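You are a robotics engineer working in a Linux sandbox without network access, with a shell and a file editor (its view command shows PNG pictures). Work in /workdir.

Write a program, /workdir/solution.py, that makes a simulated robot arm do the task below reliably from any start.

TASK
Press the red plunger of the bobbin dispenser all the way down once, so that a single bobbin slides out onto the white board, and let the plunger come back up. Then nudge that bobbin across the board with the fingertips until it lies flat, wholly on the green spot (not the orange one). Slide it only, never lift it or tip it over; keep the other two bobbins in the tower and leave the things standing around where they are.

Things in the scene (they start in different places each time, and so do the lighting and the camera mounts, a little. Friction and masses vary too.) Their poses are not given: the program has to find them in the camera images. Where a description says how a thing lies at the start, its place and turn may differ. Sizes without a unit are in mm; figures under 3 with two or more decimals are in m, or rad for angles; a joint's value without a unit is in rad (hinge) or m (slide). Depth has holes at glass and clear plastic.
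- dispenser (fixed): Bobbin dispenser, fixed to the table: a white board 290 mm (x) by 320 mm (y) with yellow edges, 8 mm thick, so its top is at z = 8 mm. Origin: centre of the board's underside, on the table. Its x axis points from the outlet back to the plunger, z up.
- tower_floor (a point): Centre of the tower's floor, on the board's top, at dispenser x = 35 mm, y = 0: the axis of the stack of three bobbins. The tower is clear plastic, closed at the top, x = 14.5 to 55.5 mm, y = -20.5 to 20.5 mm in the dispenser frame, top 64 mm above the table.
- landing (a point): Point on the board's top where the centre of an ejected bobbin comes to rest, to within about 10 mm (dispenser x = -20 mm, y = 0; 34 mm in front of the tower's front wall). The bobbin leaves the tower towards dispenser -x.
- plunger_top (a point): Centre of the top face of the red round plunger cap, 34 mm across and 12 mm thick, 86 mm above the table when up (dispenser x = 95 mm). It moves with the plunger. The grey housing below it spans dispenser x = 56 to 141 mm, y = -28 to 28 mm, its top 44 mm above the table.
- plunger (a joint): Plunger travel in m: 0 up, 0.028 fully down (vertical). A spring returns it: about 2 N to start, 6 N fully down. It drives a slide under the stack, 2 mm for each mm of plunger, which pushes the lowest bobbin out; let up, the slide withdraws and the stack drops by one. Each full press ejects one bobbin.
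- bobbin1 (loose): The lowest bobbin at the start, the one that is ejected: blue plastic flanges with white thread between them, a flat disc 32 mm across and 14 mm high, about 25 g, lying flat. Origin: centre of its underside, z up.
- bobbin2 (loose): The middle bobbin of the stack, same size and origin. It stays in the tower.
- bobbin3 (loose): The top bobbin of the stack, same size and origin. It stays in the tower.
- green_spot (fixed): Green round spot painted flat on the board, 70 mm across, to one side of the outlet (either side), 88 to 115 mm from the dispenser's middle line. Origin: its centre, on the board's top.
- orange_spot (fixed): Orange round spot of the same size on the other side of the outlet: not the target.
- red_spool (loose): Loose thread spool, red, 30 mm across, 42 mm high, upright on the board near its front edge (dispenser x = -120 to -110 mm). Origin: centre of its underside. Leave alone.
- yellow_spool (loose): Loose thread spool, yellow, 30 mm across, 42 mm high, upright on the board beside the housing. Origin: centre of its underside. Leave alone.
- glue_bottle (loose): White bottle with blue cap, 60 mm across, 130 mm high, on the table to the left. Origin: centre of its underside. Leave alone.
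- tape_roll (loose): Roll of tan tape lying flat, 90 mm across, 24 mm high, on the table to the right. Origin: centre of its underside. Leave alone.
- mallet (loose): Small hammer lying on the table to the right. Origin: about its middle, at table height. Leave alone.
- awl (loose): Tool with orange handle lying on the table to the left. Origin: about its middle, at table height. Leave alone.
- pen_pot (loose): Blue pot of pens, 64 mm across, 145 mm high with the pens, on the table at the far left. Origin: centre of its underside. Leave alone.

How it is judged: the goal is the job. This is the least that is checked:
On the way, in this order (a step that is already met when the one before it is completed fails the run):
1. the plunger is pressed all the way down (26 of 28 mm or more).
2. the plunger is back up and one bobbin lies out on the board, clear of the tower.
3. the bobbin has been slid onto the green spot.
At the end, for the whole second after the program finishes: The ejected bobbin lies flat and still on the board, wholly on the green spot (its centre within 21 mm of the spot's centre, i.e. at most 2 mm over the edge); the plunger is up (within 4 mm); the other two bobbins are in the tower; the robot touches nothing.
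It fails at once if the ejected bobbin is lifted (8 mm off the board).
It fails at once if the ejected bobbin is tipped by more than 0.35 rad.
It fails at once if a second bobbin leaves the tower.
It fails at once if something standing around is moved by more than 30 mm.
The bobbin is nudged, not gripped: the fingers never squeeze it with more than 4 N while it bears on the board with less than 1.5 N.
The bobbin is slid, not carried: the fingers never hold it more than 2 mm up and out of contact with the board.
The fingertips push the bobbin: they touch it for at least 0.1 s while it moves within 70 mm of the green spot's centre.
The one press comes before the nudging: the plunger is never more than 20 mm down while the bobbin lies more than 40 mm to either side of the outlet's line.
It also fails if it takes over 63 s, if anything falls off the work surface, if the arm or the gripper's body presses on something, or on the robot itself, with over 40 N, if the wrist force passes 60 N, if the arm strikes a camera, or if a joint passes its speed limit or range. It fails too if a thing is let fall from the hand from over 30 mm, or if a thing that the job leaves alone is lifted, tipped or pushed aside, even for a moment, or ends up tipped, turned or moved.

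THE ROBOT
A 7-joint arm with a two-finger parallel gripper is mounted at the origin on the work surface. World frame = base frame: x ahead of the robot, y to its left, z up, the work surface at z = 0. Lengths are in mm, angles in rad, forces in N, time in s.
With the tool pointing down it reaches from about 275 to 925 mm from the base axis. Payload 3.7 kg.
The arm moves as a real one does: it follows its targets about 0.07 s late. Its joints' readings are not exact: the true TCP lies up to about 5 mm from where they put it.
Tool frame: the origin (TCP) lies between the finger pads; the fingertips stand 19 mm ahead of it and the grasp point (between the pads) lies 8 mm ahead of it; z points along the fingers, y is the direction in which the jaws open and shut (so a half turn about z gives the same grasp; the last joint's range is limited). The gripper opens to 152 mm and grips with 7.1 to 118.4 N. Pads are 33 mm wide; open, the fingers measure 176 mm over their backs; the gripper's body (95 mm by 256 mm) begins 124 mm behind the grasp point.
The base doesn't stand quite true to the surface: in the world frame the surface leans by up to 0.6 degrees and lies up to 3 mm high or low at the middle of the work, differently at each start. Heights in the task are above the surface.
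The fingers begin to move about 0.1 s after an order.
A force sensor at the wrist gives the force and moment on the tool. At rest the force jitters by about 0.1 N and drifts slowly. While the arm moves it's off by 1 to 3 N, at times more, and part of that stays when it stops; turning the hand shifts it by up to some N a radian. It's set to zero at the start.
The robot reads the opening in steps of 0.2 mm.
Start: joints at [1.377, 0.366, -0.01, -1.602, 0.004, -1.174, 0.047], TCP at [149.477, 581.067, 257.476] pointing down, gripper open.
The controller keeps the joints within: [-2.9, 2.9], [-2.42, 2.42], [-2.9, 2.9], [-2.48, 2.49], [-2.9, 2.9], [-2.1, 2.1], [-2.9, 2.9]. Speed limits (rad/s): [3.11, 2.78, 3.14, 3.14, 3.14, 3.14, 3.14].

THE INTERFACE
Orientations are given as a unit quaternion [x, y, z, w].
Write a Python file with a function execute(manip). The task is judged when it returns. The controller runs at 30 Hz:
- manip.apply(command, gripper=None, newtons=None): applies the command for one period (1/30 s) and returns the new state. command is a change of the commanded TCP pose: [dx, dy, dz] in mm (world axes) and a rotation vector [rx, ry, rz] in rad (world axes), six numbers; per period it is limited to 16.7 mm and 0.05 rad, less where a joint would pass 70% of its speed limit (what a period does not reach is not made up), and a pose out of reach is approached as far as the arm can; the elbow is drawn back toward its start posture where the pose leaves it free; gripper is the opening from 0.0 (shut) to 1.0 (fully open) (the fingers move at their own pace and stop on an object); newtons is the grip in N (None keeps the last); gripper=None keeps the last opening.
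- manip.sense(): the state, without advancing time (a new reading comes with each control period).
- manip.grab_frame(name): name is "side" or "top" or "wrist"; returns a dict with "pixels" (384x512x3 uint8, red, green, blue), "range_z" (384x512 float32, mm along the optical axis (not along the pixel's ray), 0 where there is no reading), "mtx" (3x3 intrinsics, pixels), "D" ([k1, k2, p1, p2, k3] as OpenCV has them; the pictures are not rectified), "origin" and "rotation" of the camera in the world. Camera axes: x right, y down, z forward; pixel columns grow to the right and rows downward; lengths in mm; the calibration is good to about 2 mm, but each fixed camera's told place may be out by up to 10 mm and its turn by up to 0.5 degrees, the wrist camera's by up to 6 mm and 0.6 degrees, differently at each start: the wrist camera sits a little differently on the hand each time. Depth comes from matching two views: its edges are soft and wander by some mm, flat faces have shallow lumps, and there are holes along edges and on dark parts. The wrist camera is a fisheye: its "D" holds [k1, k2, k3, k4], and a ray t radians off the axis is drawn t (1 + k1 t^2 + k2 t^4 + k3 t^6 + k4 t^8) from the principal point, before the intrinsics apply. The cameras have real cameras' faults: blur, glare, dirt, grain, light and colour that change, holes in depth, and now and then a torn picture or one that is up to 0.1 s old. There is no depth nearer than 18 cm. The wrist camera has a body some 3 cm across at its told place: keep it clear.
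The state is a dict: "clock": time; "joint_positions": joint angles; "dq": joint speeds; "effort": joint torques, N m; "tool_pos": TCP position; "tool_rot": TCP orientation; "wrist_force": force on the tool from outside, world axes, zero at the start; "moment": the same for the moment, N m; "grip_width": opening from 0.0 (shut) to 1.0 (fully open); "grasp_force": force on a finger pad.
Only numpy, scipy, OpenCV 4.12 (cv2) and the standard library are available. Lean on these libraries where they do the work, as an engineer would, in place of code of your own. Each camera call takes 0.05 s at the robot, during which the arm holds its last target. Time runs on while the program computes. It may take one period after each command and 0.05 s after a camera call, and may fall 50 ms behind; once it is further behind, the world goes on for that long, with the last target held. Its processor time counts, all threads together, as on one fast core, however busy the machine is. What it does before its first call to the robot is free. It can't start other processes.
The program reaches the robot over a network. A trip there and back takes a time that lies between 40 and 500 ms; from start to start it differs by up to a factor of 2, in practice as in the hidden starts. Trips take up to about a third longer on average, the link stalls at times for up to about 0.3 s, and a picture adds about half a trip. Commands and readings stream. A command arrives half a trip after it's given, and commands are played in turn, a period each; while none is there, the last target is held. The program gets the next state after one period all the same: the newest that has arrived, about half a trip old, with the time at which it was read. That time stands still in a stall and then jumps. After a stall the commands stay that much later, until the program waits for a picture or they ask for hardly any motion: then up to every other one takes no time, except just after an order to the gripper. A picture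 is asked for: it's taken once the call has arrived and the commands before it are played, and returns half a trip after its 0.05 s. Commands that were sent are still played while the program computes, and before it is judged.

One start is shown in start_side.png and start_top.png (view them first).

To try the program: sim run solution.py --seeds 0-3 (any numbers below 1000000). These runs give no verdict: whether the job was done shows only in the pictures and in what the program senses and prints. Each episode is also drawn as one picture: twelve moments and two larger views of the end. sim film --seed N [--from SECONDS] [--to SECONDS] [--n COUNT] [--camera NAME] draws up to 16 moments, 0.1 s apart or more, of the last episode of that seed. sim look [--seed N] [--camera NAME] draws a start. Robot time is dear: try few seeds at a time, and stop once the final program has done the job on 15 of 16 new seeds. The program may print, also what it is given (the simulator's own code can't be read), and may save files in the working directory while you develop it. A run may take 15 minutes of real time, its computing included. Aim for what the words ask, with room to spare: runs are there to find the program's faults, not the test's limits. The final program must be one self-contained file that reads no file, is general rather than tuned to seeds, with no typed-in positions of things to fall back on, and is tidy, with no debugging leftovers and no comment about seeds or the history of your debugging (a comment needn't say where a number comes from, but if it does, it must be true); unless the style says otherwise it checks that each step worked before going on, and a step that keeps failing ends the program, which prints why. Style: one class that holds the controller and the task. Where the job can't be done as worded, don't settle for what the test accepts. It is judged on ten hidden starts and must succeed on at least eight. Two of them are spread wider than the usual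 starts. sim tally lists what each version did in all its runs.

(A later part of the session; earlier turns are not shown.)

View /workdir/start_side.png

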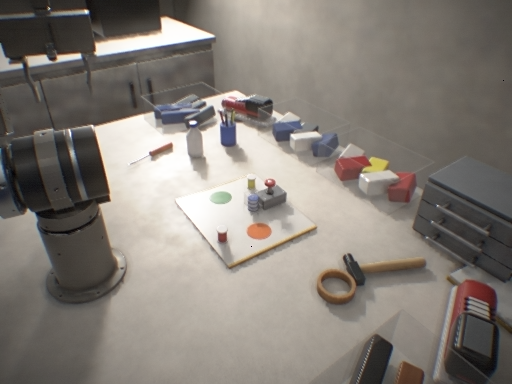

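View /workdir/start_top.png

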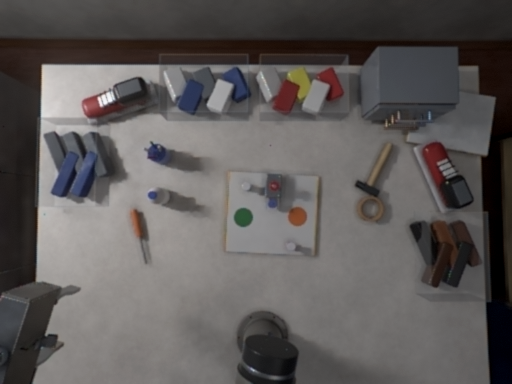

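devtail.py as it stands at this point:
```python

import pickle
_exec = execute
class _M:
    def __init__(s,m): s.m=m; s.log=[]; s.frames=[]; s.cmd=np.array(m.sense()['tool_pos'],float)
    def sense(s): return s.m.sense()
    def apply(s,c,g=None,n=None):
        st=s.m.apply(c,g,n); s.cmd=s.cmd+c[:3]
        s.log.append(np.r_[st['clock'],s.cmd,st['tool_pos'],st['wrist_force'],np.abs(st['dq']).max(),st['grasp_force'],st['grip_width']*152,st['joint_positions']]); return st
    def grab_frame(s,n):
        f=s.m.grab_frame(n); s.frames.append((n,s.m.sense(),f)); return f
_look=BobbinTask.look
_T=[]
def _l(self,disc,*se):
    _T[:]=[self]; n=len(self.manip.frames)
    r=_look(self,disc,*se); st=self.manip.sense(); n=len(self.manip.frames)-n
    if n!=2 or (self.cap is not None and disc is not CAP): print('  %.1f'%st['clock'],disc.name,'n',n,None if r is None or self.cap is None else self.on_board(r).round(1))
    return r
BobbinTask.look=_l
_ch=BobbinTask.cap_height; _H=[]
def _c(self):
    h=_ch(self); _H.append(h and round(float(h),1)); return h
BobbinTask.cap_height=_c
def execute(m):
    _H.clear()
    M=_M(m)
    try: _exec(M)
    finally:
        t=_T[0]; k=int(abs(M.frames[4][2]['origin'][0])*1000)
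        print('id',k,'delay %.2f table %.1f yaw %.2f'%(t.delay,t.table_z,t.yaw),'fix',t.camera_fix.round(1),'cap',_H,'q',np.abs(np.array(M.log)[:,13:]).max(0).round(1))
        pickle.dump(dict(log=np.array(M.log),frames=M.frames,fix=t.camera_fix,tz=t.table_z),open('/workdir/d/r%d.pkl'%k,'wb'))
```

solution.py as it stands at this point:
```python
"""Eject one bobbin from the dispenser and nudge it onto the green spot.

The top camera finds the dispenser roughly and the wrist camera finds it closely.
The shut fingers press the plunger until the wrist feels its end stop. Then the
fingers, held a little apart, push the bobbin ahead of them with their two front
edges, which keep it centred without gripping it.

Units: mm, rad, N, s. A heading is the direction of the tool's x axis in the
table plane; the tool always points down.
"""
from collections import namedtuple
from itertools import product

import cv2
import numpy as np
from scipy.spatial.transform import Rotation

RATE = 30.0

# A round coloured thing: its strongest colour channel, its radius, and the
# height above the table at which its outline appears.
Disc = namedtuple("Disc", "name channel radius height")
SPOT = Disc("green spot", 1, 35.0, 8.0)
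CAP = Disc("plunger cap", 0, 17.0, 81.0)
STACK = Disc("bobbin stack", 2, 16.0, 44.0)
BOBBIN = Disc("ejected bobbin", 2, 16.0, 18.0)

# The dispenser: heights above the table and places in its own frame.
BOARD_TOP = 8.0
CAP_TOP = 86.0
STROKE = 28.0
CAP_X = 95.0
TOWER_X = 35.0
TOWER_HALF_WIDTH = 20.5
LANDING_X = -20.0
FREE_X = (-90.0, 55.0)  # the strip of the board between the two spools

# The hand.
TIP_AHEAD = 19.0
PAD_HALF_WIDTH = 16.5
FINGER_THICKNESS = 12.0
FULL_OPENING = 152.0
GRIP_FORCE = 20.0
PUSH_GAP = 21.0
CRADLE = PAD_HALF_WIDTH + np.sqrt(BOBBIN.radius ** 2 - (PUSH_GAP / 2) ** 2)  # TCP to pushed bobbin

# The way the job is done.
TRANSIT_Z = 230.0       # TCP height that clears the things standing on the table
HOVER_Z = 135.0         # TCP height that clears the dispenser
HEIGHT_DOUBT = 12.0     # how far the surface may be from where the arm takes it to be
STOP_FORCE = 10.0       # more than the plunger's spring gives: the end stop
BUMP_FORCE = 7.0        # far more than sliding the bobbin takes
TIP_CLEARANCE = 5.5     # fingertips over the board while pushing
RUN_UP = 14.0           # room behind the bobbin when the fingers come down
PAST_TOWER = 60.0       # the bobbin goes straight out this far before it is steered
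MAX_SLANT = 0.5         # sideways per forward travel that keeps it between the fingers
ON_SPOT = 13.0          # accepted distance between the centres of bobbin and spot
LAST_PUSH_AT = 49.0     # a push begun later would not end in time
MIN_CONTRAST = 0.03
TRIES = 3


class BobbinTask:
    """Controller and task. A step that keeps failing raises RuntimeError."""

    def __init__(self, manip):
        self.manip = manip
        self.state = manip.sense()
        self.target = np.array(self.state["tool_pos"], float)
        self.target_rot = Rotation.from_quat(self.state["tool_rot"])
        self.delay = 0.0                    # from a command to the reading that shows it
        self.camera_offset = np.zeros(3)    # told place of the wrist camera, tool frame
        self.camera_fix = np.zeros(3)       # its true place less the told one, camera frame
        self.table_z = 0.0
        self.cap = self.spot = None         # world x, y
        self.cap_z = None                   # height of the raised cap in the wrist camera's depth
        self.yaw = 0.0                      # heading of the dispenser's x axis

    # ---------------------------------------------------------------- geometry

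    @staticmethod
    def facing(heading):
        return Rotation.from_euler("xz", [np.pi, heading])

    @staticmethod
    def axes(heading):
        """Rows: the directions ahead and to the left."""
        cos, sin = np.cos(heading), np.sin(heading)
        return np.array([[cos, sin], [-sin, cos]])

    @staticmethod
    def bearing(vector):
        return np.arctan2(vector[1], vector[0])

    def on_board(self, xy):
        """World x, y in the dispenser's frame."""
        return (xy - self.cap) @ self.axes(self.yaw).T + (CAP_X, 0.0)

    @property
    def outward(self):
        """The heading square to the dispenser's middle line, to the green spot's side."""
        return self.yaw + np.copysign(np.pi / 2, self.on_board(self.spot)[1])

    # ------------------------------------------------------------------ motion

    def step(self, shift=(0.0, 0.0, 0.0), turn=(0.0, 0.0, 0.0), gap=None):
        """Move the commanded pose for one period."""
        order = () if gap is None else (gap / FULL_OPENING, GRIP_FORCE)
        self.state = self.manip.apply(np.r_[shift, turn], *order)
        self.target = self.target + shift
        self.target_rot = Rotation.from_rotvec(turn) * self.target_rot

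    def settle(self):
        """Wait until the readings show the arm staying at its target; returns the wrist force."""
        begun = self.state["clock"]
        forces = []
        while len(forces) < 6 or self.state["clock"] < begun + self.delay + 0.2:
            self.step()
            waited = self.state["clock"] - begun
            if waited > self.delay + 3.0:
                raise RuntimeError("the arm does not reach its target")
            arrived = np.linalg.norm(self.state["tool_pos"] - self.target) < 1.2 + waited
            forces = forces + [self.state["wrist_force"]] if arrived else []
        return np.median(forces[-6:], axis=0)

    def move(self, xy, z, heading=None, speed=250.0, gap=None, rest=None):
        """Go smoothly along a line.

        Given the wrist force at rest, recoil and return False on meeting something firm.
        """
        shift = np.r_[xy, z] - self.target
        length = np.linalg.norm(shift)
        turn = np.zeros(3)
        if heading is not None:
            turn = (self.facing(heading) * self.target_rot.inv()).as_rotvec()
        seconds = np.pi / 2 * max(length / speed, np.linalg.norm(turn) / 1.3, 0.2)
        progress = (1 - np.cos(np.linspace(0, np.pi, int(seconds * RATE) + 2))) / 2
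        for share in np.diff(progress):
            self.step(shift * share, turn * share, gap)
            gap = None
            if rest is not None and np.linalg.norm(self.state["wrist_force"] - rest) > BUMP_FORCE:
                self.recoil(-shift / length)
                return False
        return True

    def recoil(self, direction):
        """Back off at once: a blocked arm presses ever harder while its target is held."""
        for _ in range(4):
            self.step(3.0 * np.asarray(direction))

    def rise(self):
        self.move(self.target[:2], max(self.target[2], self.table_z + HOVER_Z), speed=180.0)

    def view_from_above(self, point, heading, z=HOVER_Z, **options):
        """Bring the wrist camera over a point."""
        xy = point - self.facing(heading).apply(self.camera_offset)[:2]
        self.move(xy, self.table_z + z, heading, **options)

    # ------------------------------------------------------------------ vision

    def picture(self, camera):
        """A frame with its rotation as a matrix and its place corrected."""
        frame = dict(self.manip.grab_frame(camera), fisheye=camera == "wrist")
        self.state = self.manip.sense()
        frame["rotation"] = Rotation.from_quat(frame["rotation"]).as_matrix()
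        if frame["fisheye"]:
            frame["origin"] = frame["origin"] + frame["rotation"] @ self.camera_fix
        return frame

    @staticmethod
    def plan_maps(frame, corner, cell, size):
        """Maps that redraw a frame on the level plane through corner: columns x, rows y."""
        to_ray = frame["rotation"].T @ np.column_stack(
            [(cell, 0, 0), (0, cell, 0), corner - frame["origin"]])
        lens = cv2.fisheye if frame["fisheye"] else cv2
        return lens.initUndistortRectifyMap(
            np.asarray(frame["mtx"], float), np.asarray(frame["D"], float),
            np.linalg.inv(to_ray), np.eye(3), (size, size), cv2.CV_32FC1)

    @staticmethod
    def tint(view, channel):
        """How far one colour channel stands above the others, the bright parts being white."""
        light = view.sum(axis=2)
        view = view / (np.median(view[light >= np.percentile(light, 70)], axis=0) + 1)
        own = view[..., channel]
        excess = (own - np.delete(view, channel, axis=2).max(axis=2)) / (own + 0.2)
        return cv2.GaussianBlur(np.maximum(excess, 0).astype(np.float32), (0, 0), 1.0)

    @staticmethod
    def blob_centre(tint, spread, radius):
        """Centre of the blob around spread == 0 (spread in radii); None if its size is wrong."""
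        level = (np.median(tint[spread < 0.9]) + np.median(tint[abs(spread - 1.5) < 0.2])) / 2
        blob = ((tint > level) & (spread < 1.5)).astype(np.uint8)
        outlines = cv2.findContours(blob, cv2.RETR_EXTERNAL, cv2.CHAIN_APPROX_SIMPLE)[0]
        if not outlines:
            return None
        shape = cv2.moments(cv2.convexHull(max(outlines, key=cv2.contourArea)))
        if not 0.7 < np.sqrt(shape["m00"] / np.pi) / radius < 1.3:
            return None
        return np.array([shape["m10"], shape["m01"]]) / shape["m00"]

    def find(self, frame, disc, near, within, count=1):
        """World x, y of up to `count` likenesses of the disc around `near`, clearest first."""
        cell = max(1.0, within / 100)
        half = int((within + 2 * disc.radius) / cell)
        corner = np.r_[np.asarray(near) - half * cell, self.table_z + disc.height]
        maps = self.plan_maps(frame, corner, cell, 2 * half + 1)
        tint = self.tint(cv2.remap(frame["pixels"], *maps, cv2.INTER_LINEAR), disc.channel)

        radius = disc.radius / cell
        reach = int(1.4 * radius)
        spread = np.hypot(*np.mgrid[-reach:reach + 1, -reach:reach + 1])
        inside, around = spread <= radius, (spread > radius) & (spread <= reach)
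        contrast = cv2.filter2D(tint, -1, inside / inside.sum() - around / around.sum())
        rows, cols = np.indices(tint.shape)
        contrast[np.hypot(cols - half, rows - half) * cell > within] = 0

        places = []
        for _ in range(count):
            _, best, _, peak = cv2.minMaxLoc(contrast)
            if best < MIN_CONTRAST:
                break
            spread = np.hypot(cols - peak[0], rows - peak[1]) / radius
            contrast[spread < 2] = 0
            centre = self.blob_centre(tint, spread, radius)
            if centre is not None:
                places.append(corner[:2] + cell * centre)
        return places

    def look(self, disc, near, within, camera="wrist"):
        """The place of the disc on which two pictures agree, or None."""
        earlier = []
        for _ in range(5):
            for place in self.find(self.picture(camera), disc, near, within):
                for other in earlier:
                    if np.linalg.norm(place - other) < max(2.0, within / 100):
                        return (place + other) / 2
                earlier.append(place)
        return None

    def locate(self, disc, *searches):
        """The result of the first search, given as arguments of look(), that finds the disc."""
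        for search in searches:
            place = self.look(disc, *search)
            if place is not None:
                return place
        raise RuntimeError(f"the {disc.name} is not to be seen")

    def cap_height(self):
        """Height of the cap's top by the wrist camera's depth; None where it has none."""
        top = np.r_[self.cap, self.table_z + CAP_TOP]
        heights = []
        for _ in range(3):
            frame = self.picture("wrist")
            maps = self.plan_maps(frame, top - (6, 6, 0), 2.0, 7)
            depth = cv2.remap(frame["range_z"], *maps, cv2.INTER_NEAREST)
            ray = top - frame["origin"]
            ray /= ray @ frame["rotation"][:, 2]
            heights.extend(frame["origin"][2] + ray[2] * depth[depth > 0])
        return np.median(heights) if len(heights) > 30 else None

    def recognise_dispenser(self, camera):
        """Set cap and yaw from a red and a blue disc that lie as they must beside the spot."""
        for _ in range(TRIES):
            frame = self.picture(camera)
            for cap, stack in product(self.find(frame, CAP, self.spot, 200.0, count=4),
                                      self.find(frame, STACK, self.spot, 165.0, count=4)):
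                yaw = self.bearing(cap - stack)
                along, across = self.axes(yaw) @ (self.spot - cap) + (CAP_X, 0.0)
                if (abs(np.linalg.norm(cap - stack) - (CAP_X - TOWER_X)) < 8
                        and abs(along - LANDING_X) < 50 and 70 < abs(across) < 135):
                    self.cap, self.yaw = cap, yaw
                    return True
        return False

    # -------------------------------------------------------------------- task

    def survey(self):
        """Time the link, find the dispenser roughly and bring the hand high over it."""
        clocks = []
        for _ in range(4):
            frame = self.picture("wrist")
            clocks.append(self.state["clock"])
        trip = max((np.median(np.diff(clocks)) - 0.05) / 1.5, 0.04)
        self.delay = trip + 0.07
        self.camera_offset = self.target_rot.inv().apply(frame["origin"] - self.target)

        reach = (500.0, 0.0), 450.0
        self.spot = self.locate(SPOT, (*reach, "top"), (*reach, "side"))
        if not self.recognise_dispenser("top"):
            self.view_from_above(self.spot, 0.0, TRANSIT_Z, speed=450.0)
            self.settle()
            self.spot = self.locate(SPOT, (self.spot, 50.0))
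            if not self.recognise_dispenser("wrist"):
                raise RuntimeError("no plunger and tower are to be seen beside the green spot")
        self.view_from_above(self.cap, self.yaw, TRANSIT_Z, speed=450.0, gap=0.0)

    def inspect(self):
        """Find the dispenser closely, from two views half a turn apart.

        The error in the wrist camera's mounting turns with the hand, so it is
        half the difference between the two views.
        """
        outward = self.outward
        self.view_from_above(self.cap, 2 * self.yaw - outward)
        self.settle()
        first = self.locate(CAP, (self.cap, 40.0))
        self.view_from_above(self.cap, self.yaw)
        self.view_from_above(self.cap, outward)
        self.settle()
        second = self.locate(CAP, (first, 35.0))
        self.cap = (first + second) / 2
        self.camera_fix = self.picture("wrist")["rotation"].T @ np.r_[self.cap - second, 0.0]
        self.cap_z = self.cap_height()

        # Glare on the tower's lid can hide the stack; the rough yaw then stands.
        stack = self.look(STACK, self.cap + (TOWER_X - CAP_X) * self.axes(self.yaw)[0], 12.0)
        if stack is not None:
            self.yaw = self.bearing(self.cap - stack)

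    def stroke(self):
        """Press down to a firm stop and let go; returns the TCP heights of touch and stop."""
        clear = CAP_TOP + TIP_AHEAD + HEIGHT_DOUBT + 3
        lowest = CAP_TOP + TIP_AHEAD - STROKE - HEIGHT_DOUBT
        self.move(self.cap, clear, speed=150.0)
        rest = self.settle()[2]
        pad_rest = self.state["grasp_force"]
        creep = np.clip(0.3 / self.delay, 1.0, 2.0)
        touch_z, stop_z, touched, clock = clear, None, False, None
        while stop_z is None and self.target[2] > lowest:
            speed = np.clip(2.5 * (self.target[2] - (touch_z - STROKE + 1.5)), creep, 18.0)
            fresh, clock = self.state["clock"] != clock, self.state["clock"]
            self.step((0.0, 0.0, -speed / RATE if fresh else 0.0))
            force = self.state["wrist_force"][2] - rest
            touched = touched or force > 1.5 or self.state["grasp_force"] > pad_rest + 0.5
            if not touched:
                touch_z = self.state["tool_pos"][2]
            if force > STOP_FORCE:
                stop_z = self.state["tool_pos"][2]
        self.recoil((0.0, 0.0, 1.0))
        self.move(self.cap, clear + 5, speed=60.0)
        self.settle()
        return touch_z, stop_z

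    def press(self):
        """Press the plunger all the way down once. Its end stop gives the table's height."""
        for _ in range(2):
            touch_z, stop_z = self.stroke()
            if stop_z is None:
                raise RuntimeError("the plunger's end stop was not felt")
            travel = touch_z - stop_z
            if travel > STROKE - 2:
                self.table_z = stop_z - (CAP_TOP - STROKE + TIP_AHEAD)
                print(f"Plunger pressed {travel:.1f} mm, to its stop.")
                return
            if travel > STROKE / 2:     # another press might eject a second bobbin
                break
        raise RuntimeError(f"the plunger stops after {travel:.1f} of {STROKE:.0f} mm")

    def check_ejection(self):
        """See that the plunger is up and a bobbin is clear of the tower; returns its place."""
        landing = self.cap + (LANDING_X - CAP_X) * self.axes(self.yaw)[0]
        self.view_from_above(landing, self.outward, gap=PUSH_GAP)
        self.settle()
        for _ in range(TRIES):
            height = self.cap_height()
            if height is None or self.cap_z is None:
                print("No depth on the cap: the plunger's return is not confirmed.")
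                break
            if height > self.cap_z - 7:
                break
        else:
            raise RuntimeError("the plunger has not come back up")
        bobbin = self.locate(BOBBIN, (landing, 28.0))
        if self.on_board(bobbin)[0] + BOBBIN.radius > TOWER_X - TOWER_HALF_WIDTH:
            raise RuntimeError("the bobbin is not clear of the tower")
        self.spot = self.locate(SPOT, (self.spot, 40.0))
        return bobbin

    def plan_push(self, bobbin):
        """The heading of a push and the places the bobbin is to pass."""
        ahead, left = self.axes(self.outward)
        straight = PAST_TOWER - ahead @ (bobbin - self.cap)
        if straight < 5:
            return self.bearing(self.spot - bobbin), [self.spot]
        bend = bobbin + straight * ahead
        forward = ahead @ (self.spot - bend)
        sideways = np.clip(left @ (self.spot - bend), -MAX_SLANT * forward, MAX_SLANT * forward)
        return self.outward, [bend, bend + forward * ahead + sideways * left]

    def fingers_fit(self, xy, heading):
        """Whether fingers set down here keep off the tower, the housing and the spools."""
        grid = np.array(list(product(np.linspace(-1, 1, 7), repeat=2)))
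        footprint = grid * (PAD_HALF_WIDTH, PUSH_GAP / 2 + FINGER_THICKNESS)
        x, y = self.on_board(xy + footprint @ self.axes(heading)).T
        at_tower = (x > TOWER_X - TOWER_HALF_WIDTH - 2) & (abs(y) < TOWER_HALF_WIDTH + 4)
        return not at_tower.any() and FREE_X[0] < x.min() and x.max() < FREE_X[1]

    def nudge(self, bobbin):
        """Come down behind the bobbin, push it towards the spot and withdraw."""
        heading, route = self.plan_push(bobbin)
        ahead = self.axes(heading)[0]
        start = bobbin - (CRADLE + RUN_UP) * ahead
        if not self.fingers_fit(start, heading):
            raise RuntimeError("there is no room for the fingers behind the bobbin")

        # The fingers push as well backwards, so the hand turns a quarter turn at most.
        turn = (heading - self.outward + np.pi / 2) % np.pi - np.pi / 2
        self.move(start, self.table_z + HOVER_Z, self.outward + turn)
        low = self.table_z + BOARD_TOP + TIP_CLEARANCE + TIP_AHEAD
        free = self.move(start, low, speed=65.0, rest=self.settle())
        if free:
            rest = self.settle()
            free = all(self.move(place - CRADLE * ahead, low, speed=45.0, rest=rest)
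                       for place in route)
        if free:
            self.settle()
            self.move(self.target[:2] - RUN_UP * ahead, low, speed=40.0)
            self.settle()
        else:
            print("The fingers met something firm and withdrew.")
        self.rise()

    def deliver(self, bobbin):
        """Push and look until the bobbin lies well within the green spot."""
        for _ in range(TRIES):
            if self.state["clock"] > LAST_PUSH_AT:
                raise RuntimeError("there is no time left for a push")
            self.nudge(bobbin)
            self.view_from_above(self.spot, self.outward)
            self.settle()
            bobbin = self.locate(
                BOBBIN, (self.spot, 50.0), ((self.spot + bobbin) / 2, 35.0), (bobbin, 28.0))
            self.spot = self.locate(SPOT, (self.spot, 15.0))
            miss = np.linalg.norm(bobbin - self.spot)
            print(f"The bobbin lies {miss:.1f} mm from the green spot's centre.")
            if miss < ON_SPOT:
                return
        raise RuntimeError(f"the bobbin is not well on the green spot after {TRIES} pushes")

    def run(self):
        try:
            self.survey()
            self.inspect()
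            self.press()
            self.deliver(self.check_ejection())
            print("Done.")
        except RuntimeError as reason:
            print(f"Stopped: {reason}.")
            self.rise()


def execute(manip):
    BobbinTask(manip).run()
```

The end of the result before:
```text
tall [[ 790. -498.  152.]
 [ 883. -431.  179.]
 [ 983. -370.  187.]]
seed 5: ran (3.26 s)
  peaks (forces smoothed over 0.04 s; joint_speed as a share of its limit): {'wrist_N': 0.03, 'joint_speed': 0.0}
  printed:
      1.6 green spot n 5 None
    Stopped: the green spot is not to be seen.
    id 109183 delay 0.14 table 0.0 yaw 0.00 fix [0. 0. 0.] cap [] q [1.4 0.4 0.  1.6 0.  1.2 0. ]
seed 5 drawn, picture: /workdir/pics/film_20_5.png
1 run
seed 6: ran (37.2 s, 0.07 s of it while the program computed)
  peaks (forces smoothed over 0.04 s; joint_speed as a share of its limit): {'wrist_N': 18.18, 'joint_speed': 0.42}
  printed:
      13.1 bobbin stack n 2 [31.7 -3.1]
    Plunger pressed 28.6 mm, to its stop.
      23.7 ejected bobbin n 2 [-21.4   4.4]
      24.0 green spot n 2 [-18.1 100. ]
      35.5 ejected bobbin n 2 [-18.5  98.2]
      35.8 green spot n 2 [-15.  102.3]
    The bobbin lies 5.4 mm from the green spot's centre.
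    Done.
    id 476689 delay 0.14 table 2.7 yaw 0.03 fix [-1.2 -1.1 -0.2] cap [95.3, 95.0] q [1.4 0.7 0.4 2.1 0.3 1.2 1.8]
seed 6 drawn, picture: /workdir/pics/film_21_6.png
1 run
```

```bash
cd /workdir; cat > t2.py <<'E'
import glob,pickle,numpy as np,cv2
from solution import *
class M:
    def __init__(s,o): s.o=o
    def sense(s): return dict(tool_pos=np.zeros(3),tool_rot=[0,0,0,1])
    def grab_frame(s,n): return s.o[n]
o=pickle.load(open('d/r109183.pkl','rb'))
for n,s,f in o['frames'][4:]:
    t=BobbinTask(M({n:f})); print(n,t.find(t.picture(n),SPOT,(500,0),450),t.find(t.picture(n),SPOT,(500,0),450,3))
fr=t.picture(n); v=cv2.remap(f['pixels'],*t.plan_maps(fr,np.array([0,-500,8.]),1000/384,384),1)
cv2.imwrite('d/m.png',np.hstack([f['pixels'],v,np.dstack([np.clip(t.tint(v,1)*2000,0,255).astype('u1')]*3)])[...,::-1])
for p in sorted(glob.glob('d/p*.pkl')):
    t=BobbinTask(M(pickle.load(open(p,'rb'))))
    t.spot=t.look(SPOT,(500,0),450,'top');print(t.spot,t.look(SPOT,(500,0),450,'side'),t.recognise_dispenser('top'))
E
python3 t2.py
```

View /workdir/d/m.png

```text
side [] []
side [] []
side [] []
side [] []
side [] []
[527.36421725 144.49361022] [524.75 159.75] True
[519.48920863 101.76798561] [535.71134021 110.55670103] True
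[547.03608247 -83.7628866 ] [549.32615894 -87.00993377] True
[ 504.35254237 -128.79661017] [ 506.40957447 -154.17553191] True
[498.87868852 292.88360656] [484.37113402 295.89175258] True
[511.97923875 186.81487889] None True
[566.26588629 125.40301003] [567.99146758 136.94539249] True
[523.44630872 -17.22986577] [520.09683099 -19.15669014] True
[ 435.39285714 -148.6122449 ] [ 424.97959184 -151.95408163] True
[533.83807829 -68.86654804] [513.64795918 -69.87244898] True
[454.81132075   9.        ] [451.04455446  -1.77227723] True
[502.37244898  62.85204082] [516.6509434   80.29245283] True
[ 521.06360424 -102.36042403] [522.30582524 -89.40291262] True
```

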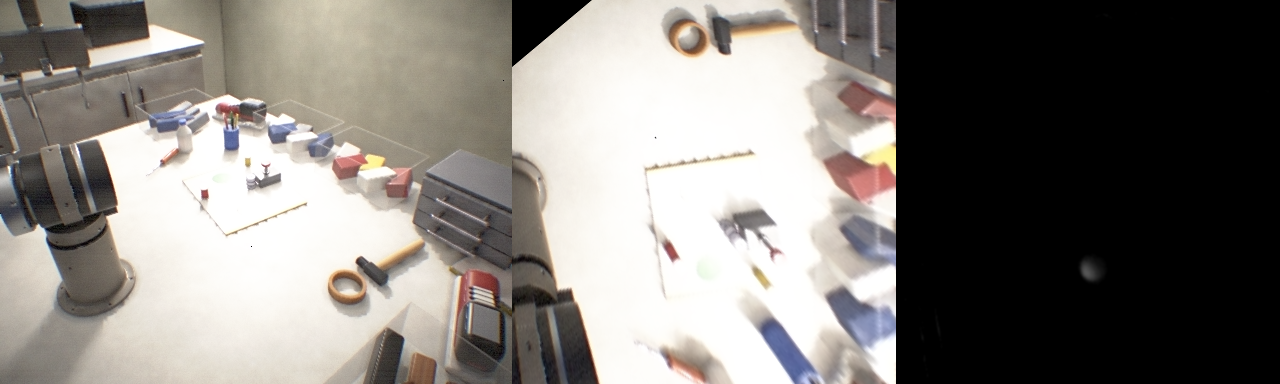

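```bash
cd /workdir; python3 - <<'E'
s=open('solution.py').read()
def rep(a,b):
    global s
    assert s.count(a)==1,a
    s=s.replace(a,b)
def between(a,b,new):
    global s
    i=s.index(a);j=s.index(b,i); s=s[:i]+new+s[j:]
rep("MIN_CONTRAST = 0.03\n","SIDESTEP = 90.0         # change of vantage point that gets a thing out of the glare\nMIN_CONTRAST = 0.02\n")
between("    def look(","    def cap_height",'''    def look(self, disc, *areas, camera="wrist"):
        """The disc's place as two pictures agree on it, or None. An area is (near, within)."""
        earlier = []
        for _ in range(5):
            frame = self.picture(camera)
            for near, within in areas:
                places = self.find(frame, disc, near, within)
                if places:
                    for other in earlier:
                        if np.linalg.norm(places[0] - other) < max(2.0, within / 100):
                            return (places[0] + other) / 2
                    earlier.append(places[0])
                    break
        return None

    def find_bobbin(self, *areas):
        """Look down on the ejected bobbin; also renews the spot's place if glare allows."""
        for back in (0.0, SIDESTEP):
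            vantage = areas[0][0] - back * self.axes(self.outward)[0]
            self.view_from_above(vantage, self.outward, gap=PUSH_GAP)
            self.settle()
            bobbin = self.look(BOBBIN, *areas)
            if bobbin is not None:
                spot = self.look(SPOT, (self.spot, 20.0))
                if spot is not None:
                    self.spot = spot
                return bobbin
        raise RuntimeError("no bobbin is to be seen on the board")

''')
rep('''        self.spot = self.locate(SPOT, (*reach, "top"), (*reach, "side"))
        if not self.recognise_dispenser("top"):
            self.view_from_above(self.spot, 0.0, TRANSIT_Z, speed=450.0)
            self.settle()
            self.spot = self.locate(SPOT, (self.spot, 50.0))
            if not self.recognise_dispenser("wrist"):
                raise RuntimeError("no plunger and tower are to be seen beside the green spot")
''','''        if not self.recognise_dispenser("top"):
            self.view_from_above(WORKSPACE[0], 0.0, TRANSIT_Z, speed=450.0, gap=0.0)
            self.settle()
            if not self.recognise_dispenser("wrist"):
                raise RuntimeError("no dispenser with a green spot is to be seen")
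''')
rep("        reach = (500.0, 0.0), 450.0\n","")
rep("# The way the job is done.\n","# The way the job is done.\nWORKSPACE = np.array([500.0, 0.0]), 450.0   # centre and radius of the searched part of the table\n")
rep('''        """Set cap and yaw from a red and a blue disc that lie as they must beside the spot."""
''','''        """Find the green spot, and a red and a blue disc that lie beside it as they must."""
        self.spot = self.look(SPOT, WORKSPACE, camera=camera)
        if self.spot is None:
            return False
''')
between("        outward = self.outward\n","        self.camera_fix = self.picture",'''        for back in (0.0, SIDESTEP):
            vantage = self.cap - back * self.axes(self.yaw)[0]
            self.view_from_above(vantage, 2 * self.yaw - self.outward)
            self.settle()
            first = self.look(CAP, (self.cap, 40.0))
            if first is None:
                continue
            self.view_from_above(vantage, self.yaw)
            self.view_from_above(vantage, self.outward)
            self.settle()
            second = self.look(CAP, (first, 35.0))
            if second is not None:
                break
            self.view_from_above(vantage, self.yaw)
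        else:
            raise RuntimeError("the wrist camera does not see the plunger cap")
        cap = (first + second) / 2
        self.cap, self.spot = cap, self.spot + cap - self.cap
''')
rep("self.look(STACK, self.cap + (TOWER_X - CAP_X) * self.axes(self.yaw)[0], 12.0)","self.look(STACK, (self.cap + (TOWER_X - CAP_X) * self.axes(self.yaw)[0], 12.0))")
rep('''        self.view_from_above(landing, self.outward, gap=PUSH_GAP)
        self.settle()
''','''        bobbin = self.find_bobbin((landing, 28.0))
''')
rep("        bobbin = self.locate(BOBBIN, (landing, 28.0))\n","")
rep("        self.spot = self.locate(SPOT, (self.spot, 40.0))\n","")
between("            self.view_from_above(self.spot, self.outward)\n","            miss =",'''            midway = (self.spot + bobbin) / 2
            bobbin = self.find_bobbin((self.spot, 50.0), (midway, 35.0), (bobbin, 28.0))
''')
rep('"name channel radius height"','"channel radius height"')
for n in("green spot","plunger cap","bobbin stack","ejected bobbin"): rep('Disc("%s", '%n,'Disc(')
open('solution.py','w').write(s)
d=open('devtail.py').read().replace("def _l(self,disc,*se)","def _l(self,disc,*se,**k)").replace("_look(self,disc,*se)","_look(self,disc,*se,**k)").replace("disc.name","{SPOT:'spot',CAP:'cap',STACK:'stack',BOBBIN:'bobbin'}[disc]")
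open('devtail.py','w').write(d)
open('fa.py','w').write(s+d+'''
_l2=BobbinTask.look; _seen=set()
def _l3(s,d,*a,**k):
    if k.get('camera')=='top': return None
    if d in(CAP,BOBBIN) and d not in _seen: _seen.add(d); return None
    return _l2(s,d,*a,**k)
BobbinTask.look=_l3
_p=BobbinTask.plan_push
def _pp(s,b):
    h,r=_p(s,b)
    if not hasattr(s,'x'): s.x=1; r[-1]=r[-1]+24*s.axes(h)[0]
    return h,r
BobbinTask.plan_push=_pp
''')
E
grep -n locate solution.py; sim run fa.py --seeds 5
```

```text
seed 5: ran (53.14 s, 0.09 s of it while the program computed)
  peaks (forces smoothed over 0.04 s; joint_speed as a share of its limit): {'wrist_N': 12.52, 'joint_speed': 0.46}
  printed:
      15.5 stack n 2 [36.3  0.9]
    Plunger pressed 28.3 mm, to its stop.
      27.0 bobbin n 2 [-21.2  -0.6]
      27.3 spot n 2 [-22.8 101.5]
      40.9 bobbin n 2 [-23.1 125.8]
      41.3 spot n 2 [-20.3  98.6]
    The bobbin lies 27.3 mm from the green spot's centre.
      51.4 bobbin n 2 [-20.8  98.7]
      51.7 spot n 2 [-20.7 102.6]
    The bobbin lies 3.9 mm from the green spot's centre.
    Done.
    id 499944 delay 0.14 table 0.6 yaw -0.14 fix [-0.9  3.3  0.7] cap [87.1, 87.0] q [1.4 0.7 0.5 2.1 0.3 1.2 1.9]
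seed 5 drawn, picture: /workdir/pics/film_22_5.png
1 run
```

```bash
cd /workdir; sim run solution.py --seeds 100-107
```

```text
seed 100: ran (37.64 s)
  peaks (forces smoothed over 0.04 s; joint_speed as a share of its limit): {'wrist_N': 15.26, 'joint_speed': 0.44}
  printed:
    Plunger pressed 28.6 mm, to its stop.
    The bobbin lies 1.0 mm from the green spot's centre.
    Done.
seed 101: ran (34.95 s)
  peaks (forces smoothed over 0.04 s; joint_speed as a share of its limit): {'wrist_N': 15.93, 'joint_speed': 0.41}
  printed:
    Plunger pressed 28.4 mm, to its stop.
    The bobbin lies 2.3 mm from the green spot's centre.
    Done.
seed 102: ran (37.13 s)
  peaks (forces smoothed over 0.04 s; joint_speed as a share of its limit): {'wrist_N': 14.55, 'joint_speed': 0.44}
  printed:
    Plunger pressed 28.3 mm, to its stop.
    The bobbin lies 2.0 mm from the green spot's centre.
    Done.
seed 103: ran (36.7 s)
  peaks (forces smoothed over 0.04 s; joint_speed as a share of its limit): {'wrist_N': 22.63, 'joint_speed': 0.41}
  printed:
    Plunger pressed 28.3 mm, to its stop.
    The bobbin lies 0.8 mm from the green spot's centre.
    Done.
seed 104: ran (36.34 s)
  peaks (forces smoothed over 0.04 s; joint_speed as a share of its limit): {'wrist_N': 20.22, 'joint_speed': 0.42}
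  printed:
    Plunger pressed 28.3 mm, to its stop.
    The bobbin lies 1.1 mm from the green spot's centre.
    Done.
seed 105: ran (36.54 s)
  peaks (forces smoothed over 0.04 s; joint_speed as a share of its limit): {'wrist_N': 16.6, 'joint_speed': 0.43}
  printed:
    Plunger pressed 28.3 mm, to its stop.
    The bobbin lies 1.9 mm from the green spot's centre.
    Done.
seed 106: ran (36.78 s)
  peaks (forces smoothed over 0.04 s; joint_speed as a share of its limit): {'wrist_N': 13.29, 'joint_speed': 0.42}
  printed:
    Plunger pressed 28.4 mm, to its stop.
    The bobbin lies 1.8 mm from the green spot's centre.
    Done.
seed 107: ran (35.26 s)
  peaks (forces smoothed over 0.04 s; joint_speed as a share of its limit): {'wrist_N': 12.35, 'joint_speed': 0.42}
  printed:
    Plunger pressed 28.6 mm, to its stop.
    The bobbin lies 2.2 mm from the green spot's centre.
    Done.
seed 100 drawn, picture: /workdir/pics/film_30_100.png
seed 101 drawn, picture: /workdir/pics/film_30_101.png
seed 102 drawn, picture: /workdir/pics/film_30_102.png
seed 103 drawn, picture: /workdir/pics/film_30_103.png
seed 104 drawn, picture: /workdir/pics/film_30_104.png
seed 105 drawn, picture: /workdir/pics/film_30_105.png
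seed 106 drawn, picture: /workdir/pics/film_30_106.png
seed 107 drawn, picture: /workdir/pics/film_30_107.png
8 run
```

```bash
cd /workdir; sim run solution.py --seeds 108-115 | grep -v -e drawn -e printed; python3 -c "
import cv2,glob,numpy as np
t=[];w=[]
for s in range(100,116):
    im=cv2.imread(glob.glob('pics/film_*_%d.png'%s)[0])
    a=cv2.resize(im[835:935,225:375],(450,300),interpolation=cv2.INTER_CUBIC)
    b=cv2.resize(np.hstack([im[55:195,60:270],im[505:645,960:1170]]),(450,150),interpolation=cv2.INTER_CUBIC)
    t.append(np.vstack([a,b]))
cv2.imwrite('d/m.png',np.vstack([np.hstack(t[i:i+4]) for i in range(0,16,4)]))"; sim film --seed 103 --from 25 --to 35 --n 9 --camera wrist
```

View /workdir/d/m.png

```text
seed 108: ran (36.06 s)
  peaks (forces smoothed over 0.04 s; joint_speed as a share of its limit): {'wrist_N': 15.43, 'joint_speed': 0.42}
    Plunger pressed 28.6 mm, to its stop.
    The bobbin lies 2.6 mm from the green spot's centre.
    Done.
seed 109: ran (34.9 s)
  peaks (forces smoothed over 0.04 s; joint_speed as a share of its limit): {'wrist_N': 18.23, 'joint_speed': 0.41}
    Plunger pressed 28.4 mm, to its stop.
    The bobbin lies 1.0 mm from the green spot's centre.
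    Done.
seed 110: ran (38.24 s)
  peaks (forces smoothed over 0.04 s; joint_speed as a share of its limit): {'wrist_N': 16.13, 'joint_speed': 0.45}
    Plunger pressed 28.7 mm, to its stop.
    The bobbin lies 1.6 mm from the green spot's centre.
    Done.
seed 111: ran (34.23 s)
  peaks (forces smoothed over 0.04 s; joint_speed as a share of its limit): {'wrist_N': 27.12, 'joint_speed': 0.43}
    Plunger pressed 28.3 mm, to its stop.
    The bobbin lies 1.8 mm from the green spot's centre.
    Done.
seed 112: ran (36.49 s)
  peaks (forces smoothed over 0.04 s; joint_speed as a share of its limit): {'wrist_N': 16.92, 'joint_speed': 0.44}
    Plunger pressed 28.5 mm, to its stop.
    The bobbin lies 1.6 mm from the green spot's centre.
    Done.
seed 113: ran (36.93 s)
  peaks (forces smoothed over 0.04 s; joint_speed as a share of its limit): {'wrist_N': 17.49, 'joint_speed': 0.41}
    Plunger pressed 28.3 mm, to its stop.
    The bobbin lies 2.3 mm from the green spot's centre.
    Done.
seed 114: ran (34.2 s)
  peaks (forces smoothed over 0.04 s; joint_speed as a share of its limit): {'wrist_N': 13.63, 'joint_speed': 0.43}
    Plunger pressed 28.3 mm, to its stop.
    The bobbin lies 3.2 mm from the green spot's centre.
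    Done.
seed 115: ran (37.43 s)
  peaks (forces smoothed over 0.04 s; joint_speed as a share of its limit): {'wrist_N': 17.06, 'joint_speed': 0.43}
    Plunger pressed 28.4 mm, to its stop.
    The bobbin lies 3.5 mm from the green spot's centre.
    Done.
8 run
picture: /workdir/pics/part_1_103.png
```

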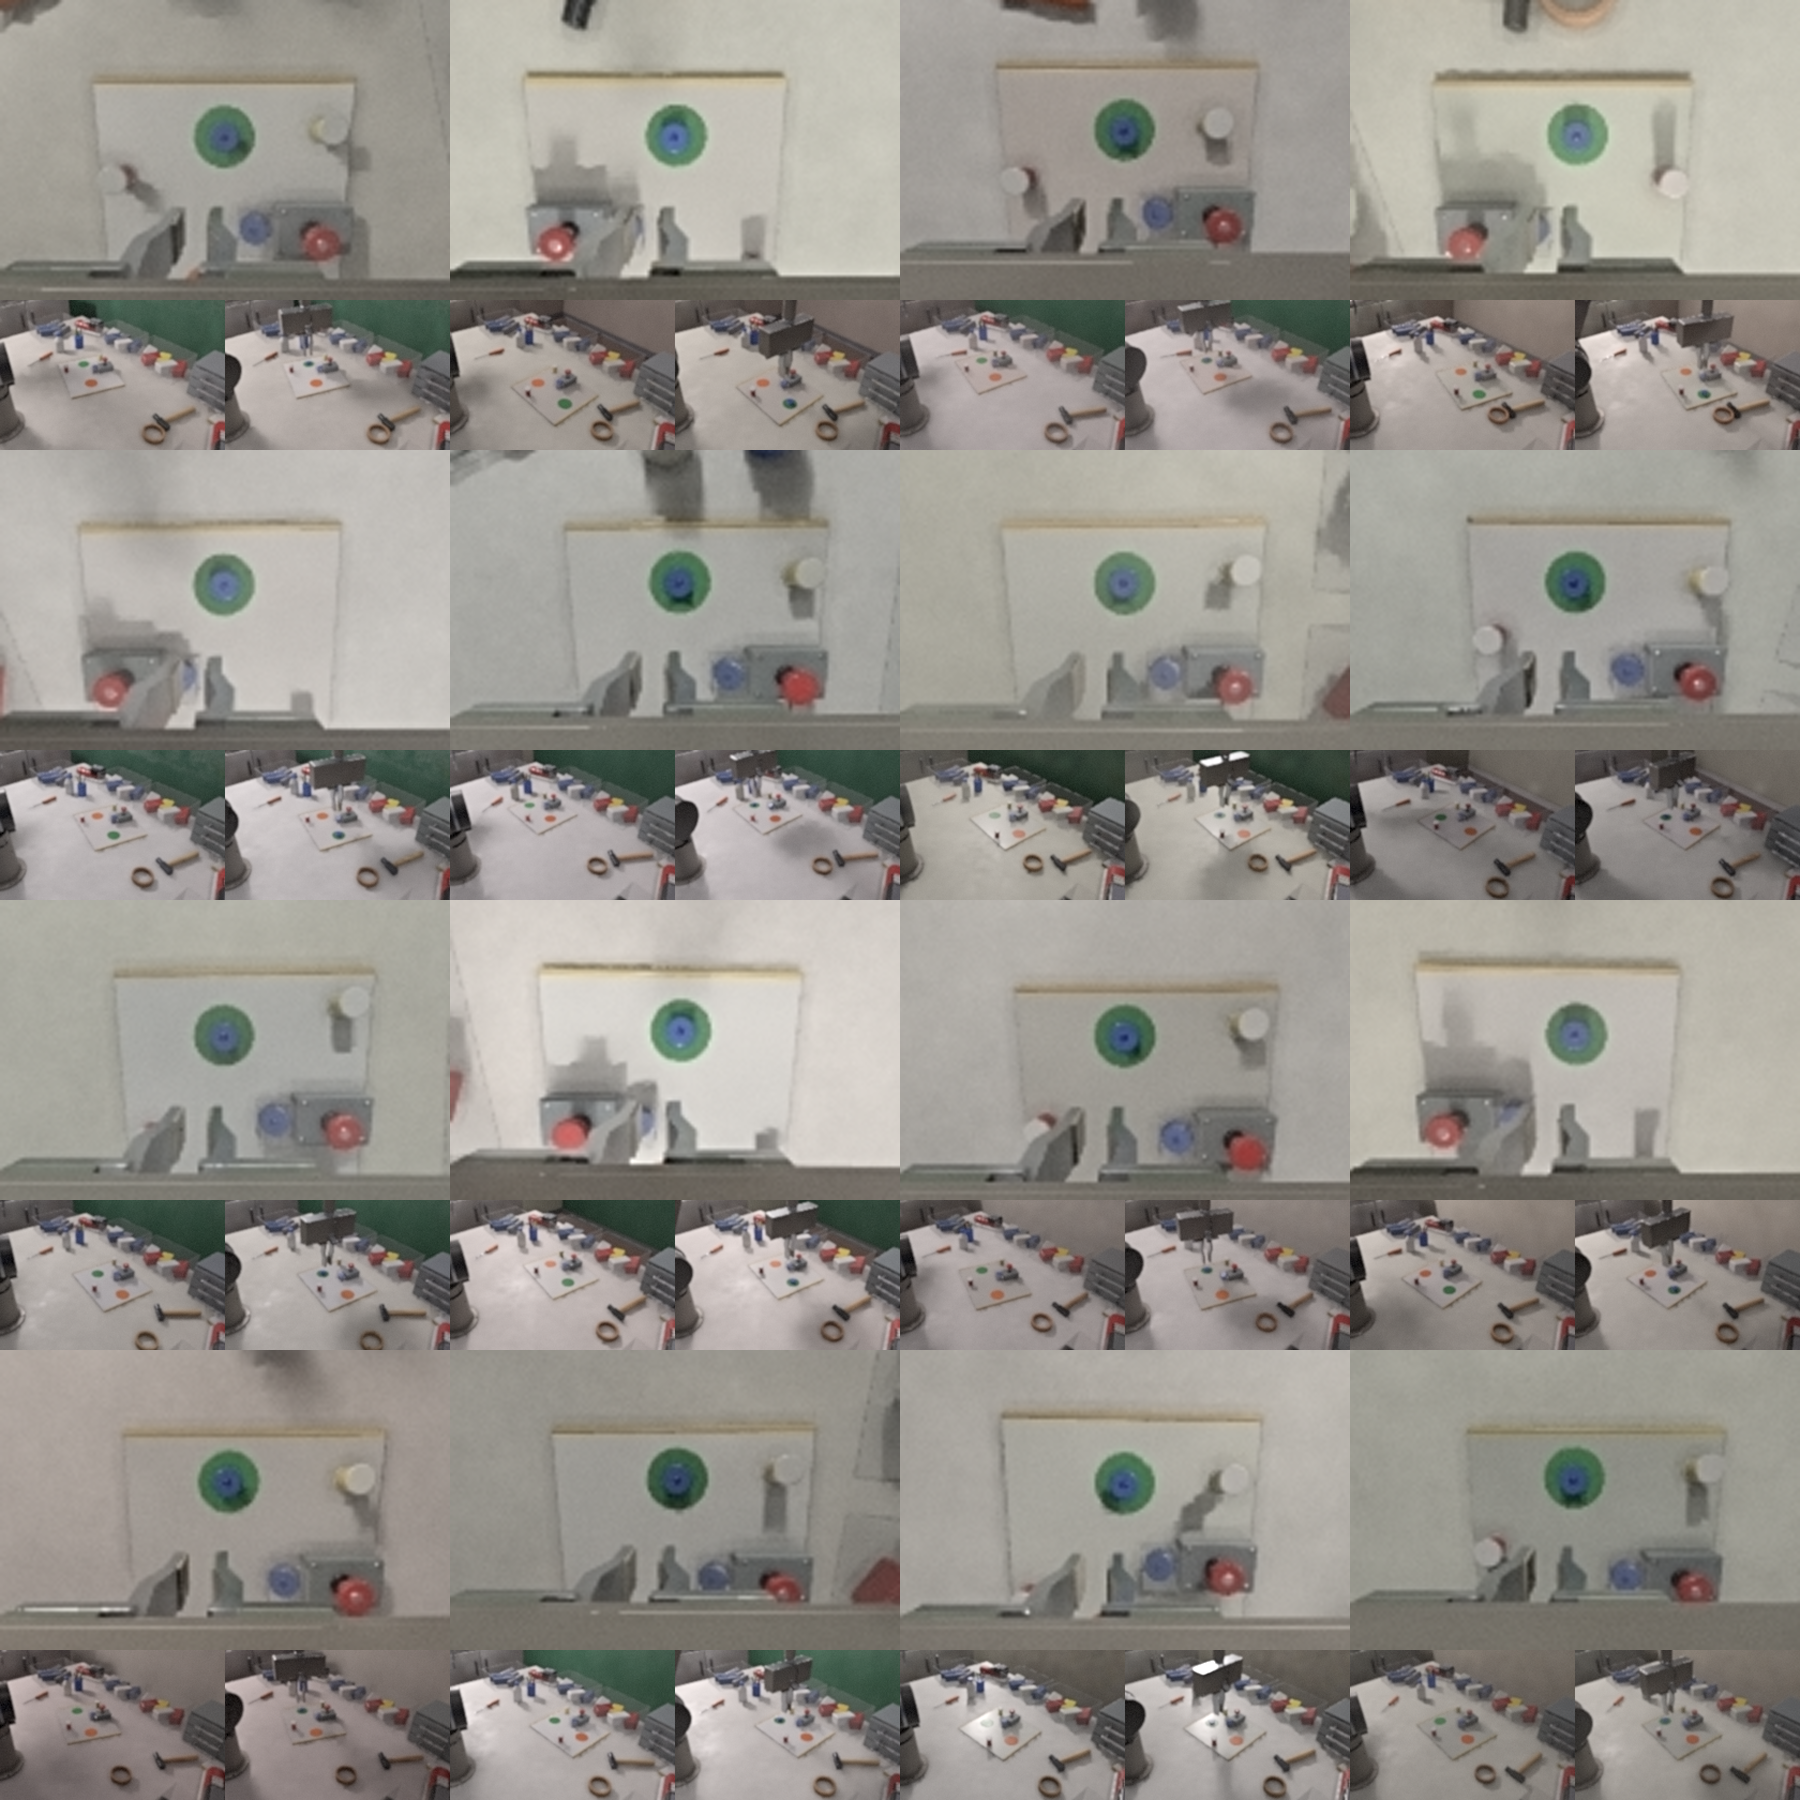

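View /workdir/pics/part_1_103.png

```bash
cd /workdir; sim tally; rm -f fa.py fb.py dev.py probe.py t2.py t_top.py vis.py st.py; sed -n '18,64p;228,345p' solution.py
```

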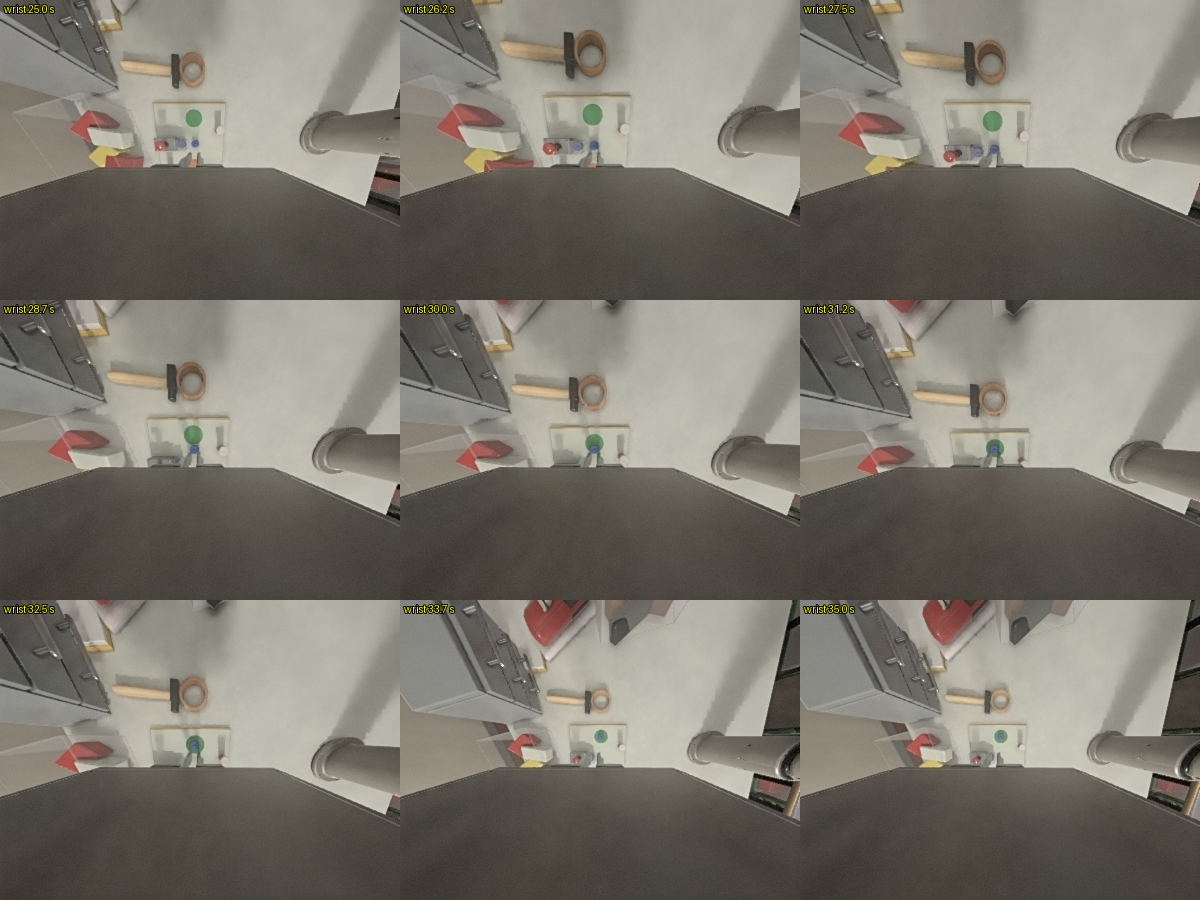

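```text
version 1, probe.py: 1 runs, on seeds 0; peak wrist force 0 N, highest fall 0 mm, largest shift of a thing to be left alone 0 mm
version 2, probe.py: 1 runs, on seeds 0; peak wrist force 4 N, highest fall 0 mm, largest shift of a thing to be left alone 0 mm
version 3, probe.py: 12 runs, on seeds 1-12; peak wrist force 0 N, highest fall 0 mm, largest shift of a thing to be left alone 0 mm
version 4, dev.py: 1 runs, on seeds 0; peak wrist force 49 N, highest fall 0 mm, largest shift of a thing to be left alone 0 mm
version 5, dev.py: 4 runs, on seeds 1-4; peak wrist force 21 N, highest fall 1 mm, largest shift of a thing to be left alone 0 mm
version 6, fa.py: 1 runs, on seeds 5; peak wrist force 0 N, highest fall 0 mm, largest shift of a thing to be left alone 0 mm
version 7, fb.py: 1 runs, on seeds 6; peak wrist force 18 N, highest fall 1 mm, largest shift of a thing to be left alone 0 mm
version 8, fa.py: 1 runs, on seeds 5; peak wrist force 12 N, highest fall 1 mm, largest shift of a thing to be left alone 0 mm
version 9, solution.py as it stands: 16 runs, on seeds 100-115; peak wrist force 27 N, highest fall 1 mm, largest shift of a thing to be left alone 0 mm
RATE = 30.0

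# A round coloured thing: its strongest colour channel, its radius, and the
# height above the table at which its outline appears.
Disc = namedtuple("Disc", "channel radius height")
SPOT = Disc(1, 35.0, 8.0)
CAP = Disc(0, 17.0, 81.0)
STACK = Disc(2, 16.0, 44.0)
BOBBIN = Disc(2, 16.0, 18.0)

# The dispenser: heights above the table and places in its own frame.
BOARD_TOP = 8.0
CAP_TOP = 86.0
STROKE = 28.0
CAP_X = 95.0
TOWER_X = 35.0
TOWER_HALF_WIDTH = 20.5
LANDING_X = -20.0
FREE_X = (-90.0, 55.0)  # the strip of the board between the two spools

# The hand.
TIP_AHEAD = 19.0
PAD_HALF_WIDTH = 16.5
FINGER_THICKNESS = 12.0
FULL_OPENING = 152.0
GRIP_FORCE = 20.0
PUSH_GAP = 21.0
CRADLE = PAD_HALF_WIDTH + np.sqrt(BOBBIN.radius ** 2 - (PUSH_GAP / 2) ** 2)  # TCP to pushed bobbin

# The way the job is done.
WORKSPACE = np.array([500.0, 0.0]), 450.0   # centre and radius of the searched part of the table
TRANSIT_Z = 230.0       # TCP height that clears the things standing on the table
HOVER_Z = 135.0         # TCP height that clears the dispenser
HEIGHT_DOUBT = 12.0     # how far the surface may be from where the arm takes it to be
STOP_FORCE = 10.0       # more than the plunger's spring gives: the end stop
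BUMP_FORCE = 7.0        # far more than sliding the bobbin takes
TIP_CLEARANCE = 5.5     # fingertips over the board while pushing
RUN_UP = 14.0           # room behind the bobbin when the fingers come down
PAST_TOWER = 60.0       # the bobbin goes straight out this far before it is steered
MAX_SLANT = 0.5         # sideways per forward travel that keeps it between the fingers
ON_SPOT = 13.0          # accepted distance between the centres of bobbin and spot
LAST_PUSH_AT = 49.0     # a push begun later would not end in time
SIDESTEP = 90.0         # change of vantage point that gets a thing out of the glare
MIN_CONTRAST = 0.02
TRIES = 3


            if centre is not None:
                places.append(corner[:2] + cell * centre)
        return places

    def look(self, disc, *areas, camera="wrist"):
        """The disc's place as two pictures agree on it, or None. An area is (near, within)."""
        earlier = []
        for _ in range(5):
            frame = self.picture(camera)
            for near, within in areas:
                places = self.find(frame, disc, near, within)
                if places:
                    for other in earlier:
                        if np.linalg.norm(places[0] - other) < max(2.0, within / 100):
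                            return (places[0] + other) / 2
                    earlier.append(places[0])
                    break
        return None

    def find_bobbin(self, *areas):
        """Look down on the ejected bobbin; also renews the spot's place if glare allows."""
        for back in (0.0, SIDESTEP):
            vantage = areas[0][0] - back * self.axes(self.outward)[0]
            self.view_from_above(vantage, self.outward, gap=PUSH_GAP)
            self.settle()
            bobbin = self.look(BOBBIN, *areas)
            if bobbin is not None:
                spot = self.look(SPOT, (self.spot, 20.0))
                if spot is not None:
                    self.spot = spot
                return bobbin
        raise RuntimeError("no bobbin is to be seen on the board")

    def cap_height(self):
        """Height of the cap's top by the wrist camera's depth; None where it has none."""
        top = np.r_[self.cap, self.table_z + CAP_TOP]
        heights = []
        for _ in range(3):
            frame = self.picture("wrist")
            maps = self.plan_maps(frame, top - (6, 6, 0), 2.0, 7)
            depth = cv2.remap(frame["range_z"], *maps, cv2.INTER_NEAREST)
            ray = top - frame["origin"]
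            ray /= ray @ frame["rotation"][:, 2]
            heights.extend(frame["origin"][2] + ray[2] * depth[depth > 0])
        return np.median(heights) if len(heights) > 30 else None

    def recognise_dispenser(self, camera):
        """Find the green spot, and a red and a blue disc that lie beside it as they must."""
        self.spot = self.look(SPOT, WORKSPACE, camera=camera)
        if self.spot is None:
            return False
        for _ in range(TRIES):
            frame = self.picture(camera)
            for cap, stack in product(self.find(frame, CAP, self.spot, 200.0, count=4),
                                      self.find(frame, STACK, self.spot, 165.0, count=4)):
                yaw = self.bearing(cap - stack)
                along, across = self.axes(yaw) @ (self.spot - cap) + (CAP_X, 0.0)
                if (abs(np.linalg.norm(cap - stack) - (CAP_X - TOWER_X)) < 8
                        and abs(along - LANDING_X) < 50 and 70 < abs(across) < 135):
                    self.cap, self.yaw = cap, yaw
                    return True
        return False

    # -------------------------------------------------------------------- task

    def survey(self):
        """Time the link, find the dispenser roughly and bring the hand high over it."""
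        clocks = []
        for _ in range(4):
            frame = self.picture("wrist")
            clocks.append(self.state["clock"])
        trip = max((np.median(np.diff(clocks)) - 0.05) / 1.5, 0.04)
        self.delay = trip + 0.07
        self.camera_offset = self.target_rot.inv().apply(frame["origin"] - self.target)

        if not self.recognise_dispenser("top"):
            self.view_from_above(WORKSPACE[0], 0.0, TRANSIT_Z, speed=450.0, gap=0.0)
            self.settle()
            if not self.recognise_dispenser("wrist"):
                raise RuntimeError("no dispenser with a green spot is to be seen")
        self.view_from_above(self.cap, self.yaw, TRANSIT_Z, speed=450.0, gap=0.0)

    def inspect(self):
        """Find the dispenser closely, from two views half a turn apart.

        The error in the wrist camera's mounting turns with the hand, so it is
        half the difference between the two views.
        """
        for back in (0.0, SIDESTEP):
            vantage = self.cap - back * self.axes(self.yaw)[0]
            self.view_from_above(vantage, 2 * self.yaw - self.outward)
            self.settle()
            first = self.look(CAP, (self.cap, 40.0))
            if first is None:
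                continue
            self.view_from_above(vantage, self.yaw)
            self.view_from_above(vantage, self.outward)
            self.settle()
            second = self.look(CAP, (first, 35.0))
            if second is not None:
                break
            self.view_from_above(vantage, self.yaw)
        else:
            raise RuntimeError("the wrist camera does not see the plunger cap")
        cap = (first + second) / 2
        self.cap, self.spot = cap, self.spot + cap - self.cap
        self.camera_fix = self.picture("wrist")["rotation"].T @ np.r_[self.cap - second, 0.0]
        self.cap_z = self.cap_height()

        # Glare on the tower's lid can hide the stack; the rough yaw then stands.
        stack = self.look(STACK, (self.cap + (TOWER_X - CAP_X) * self.axes(self.yaw)[0], 12.0))
        if stack is not None:
            self.yaw = self.bearing(self.cap - stack)

    def stroke(self):
        """Press down to a firm stop and let go; returns the TCP heights of touch and stop."""
        clear = CAP_TOP + TIP_AHEAD + HEIGHT_DOUBT + 3
        lowest = CAP_TOP + TIP_AHEAD - STROKE - HEIGHT_DOUBT
```

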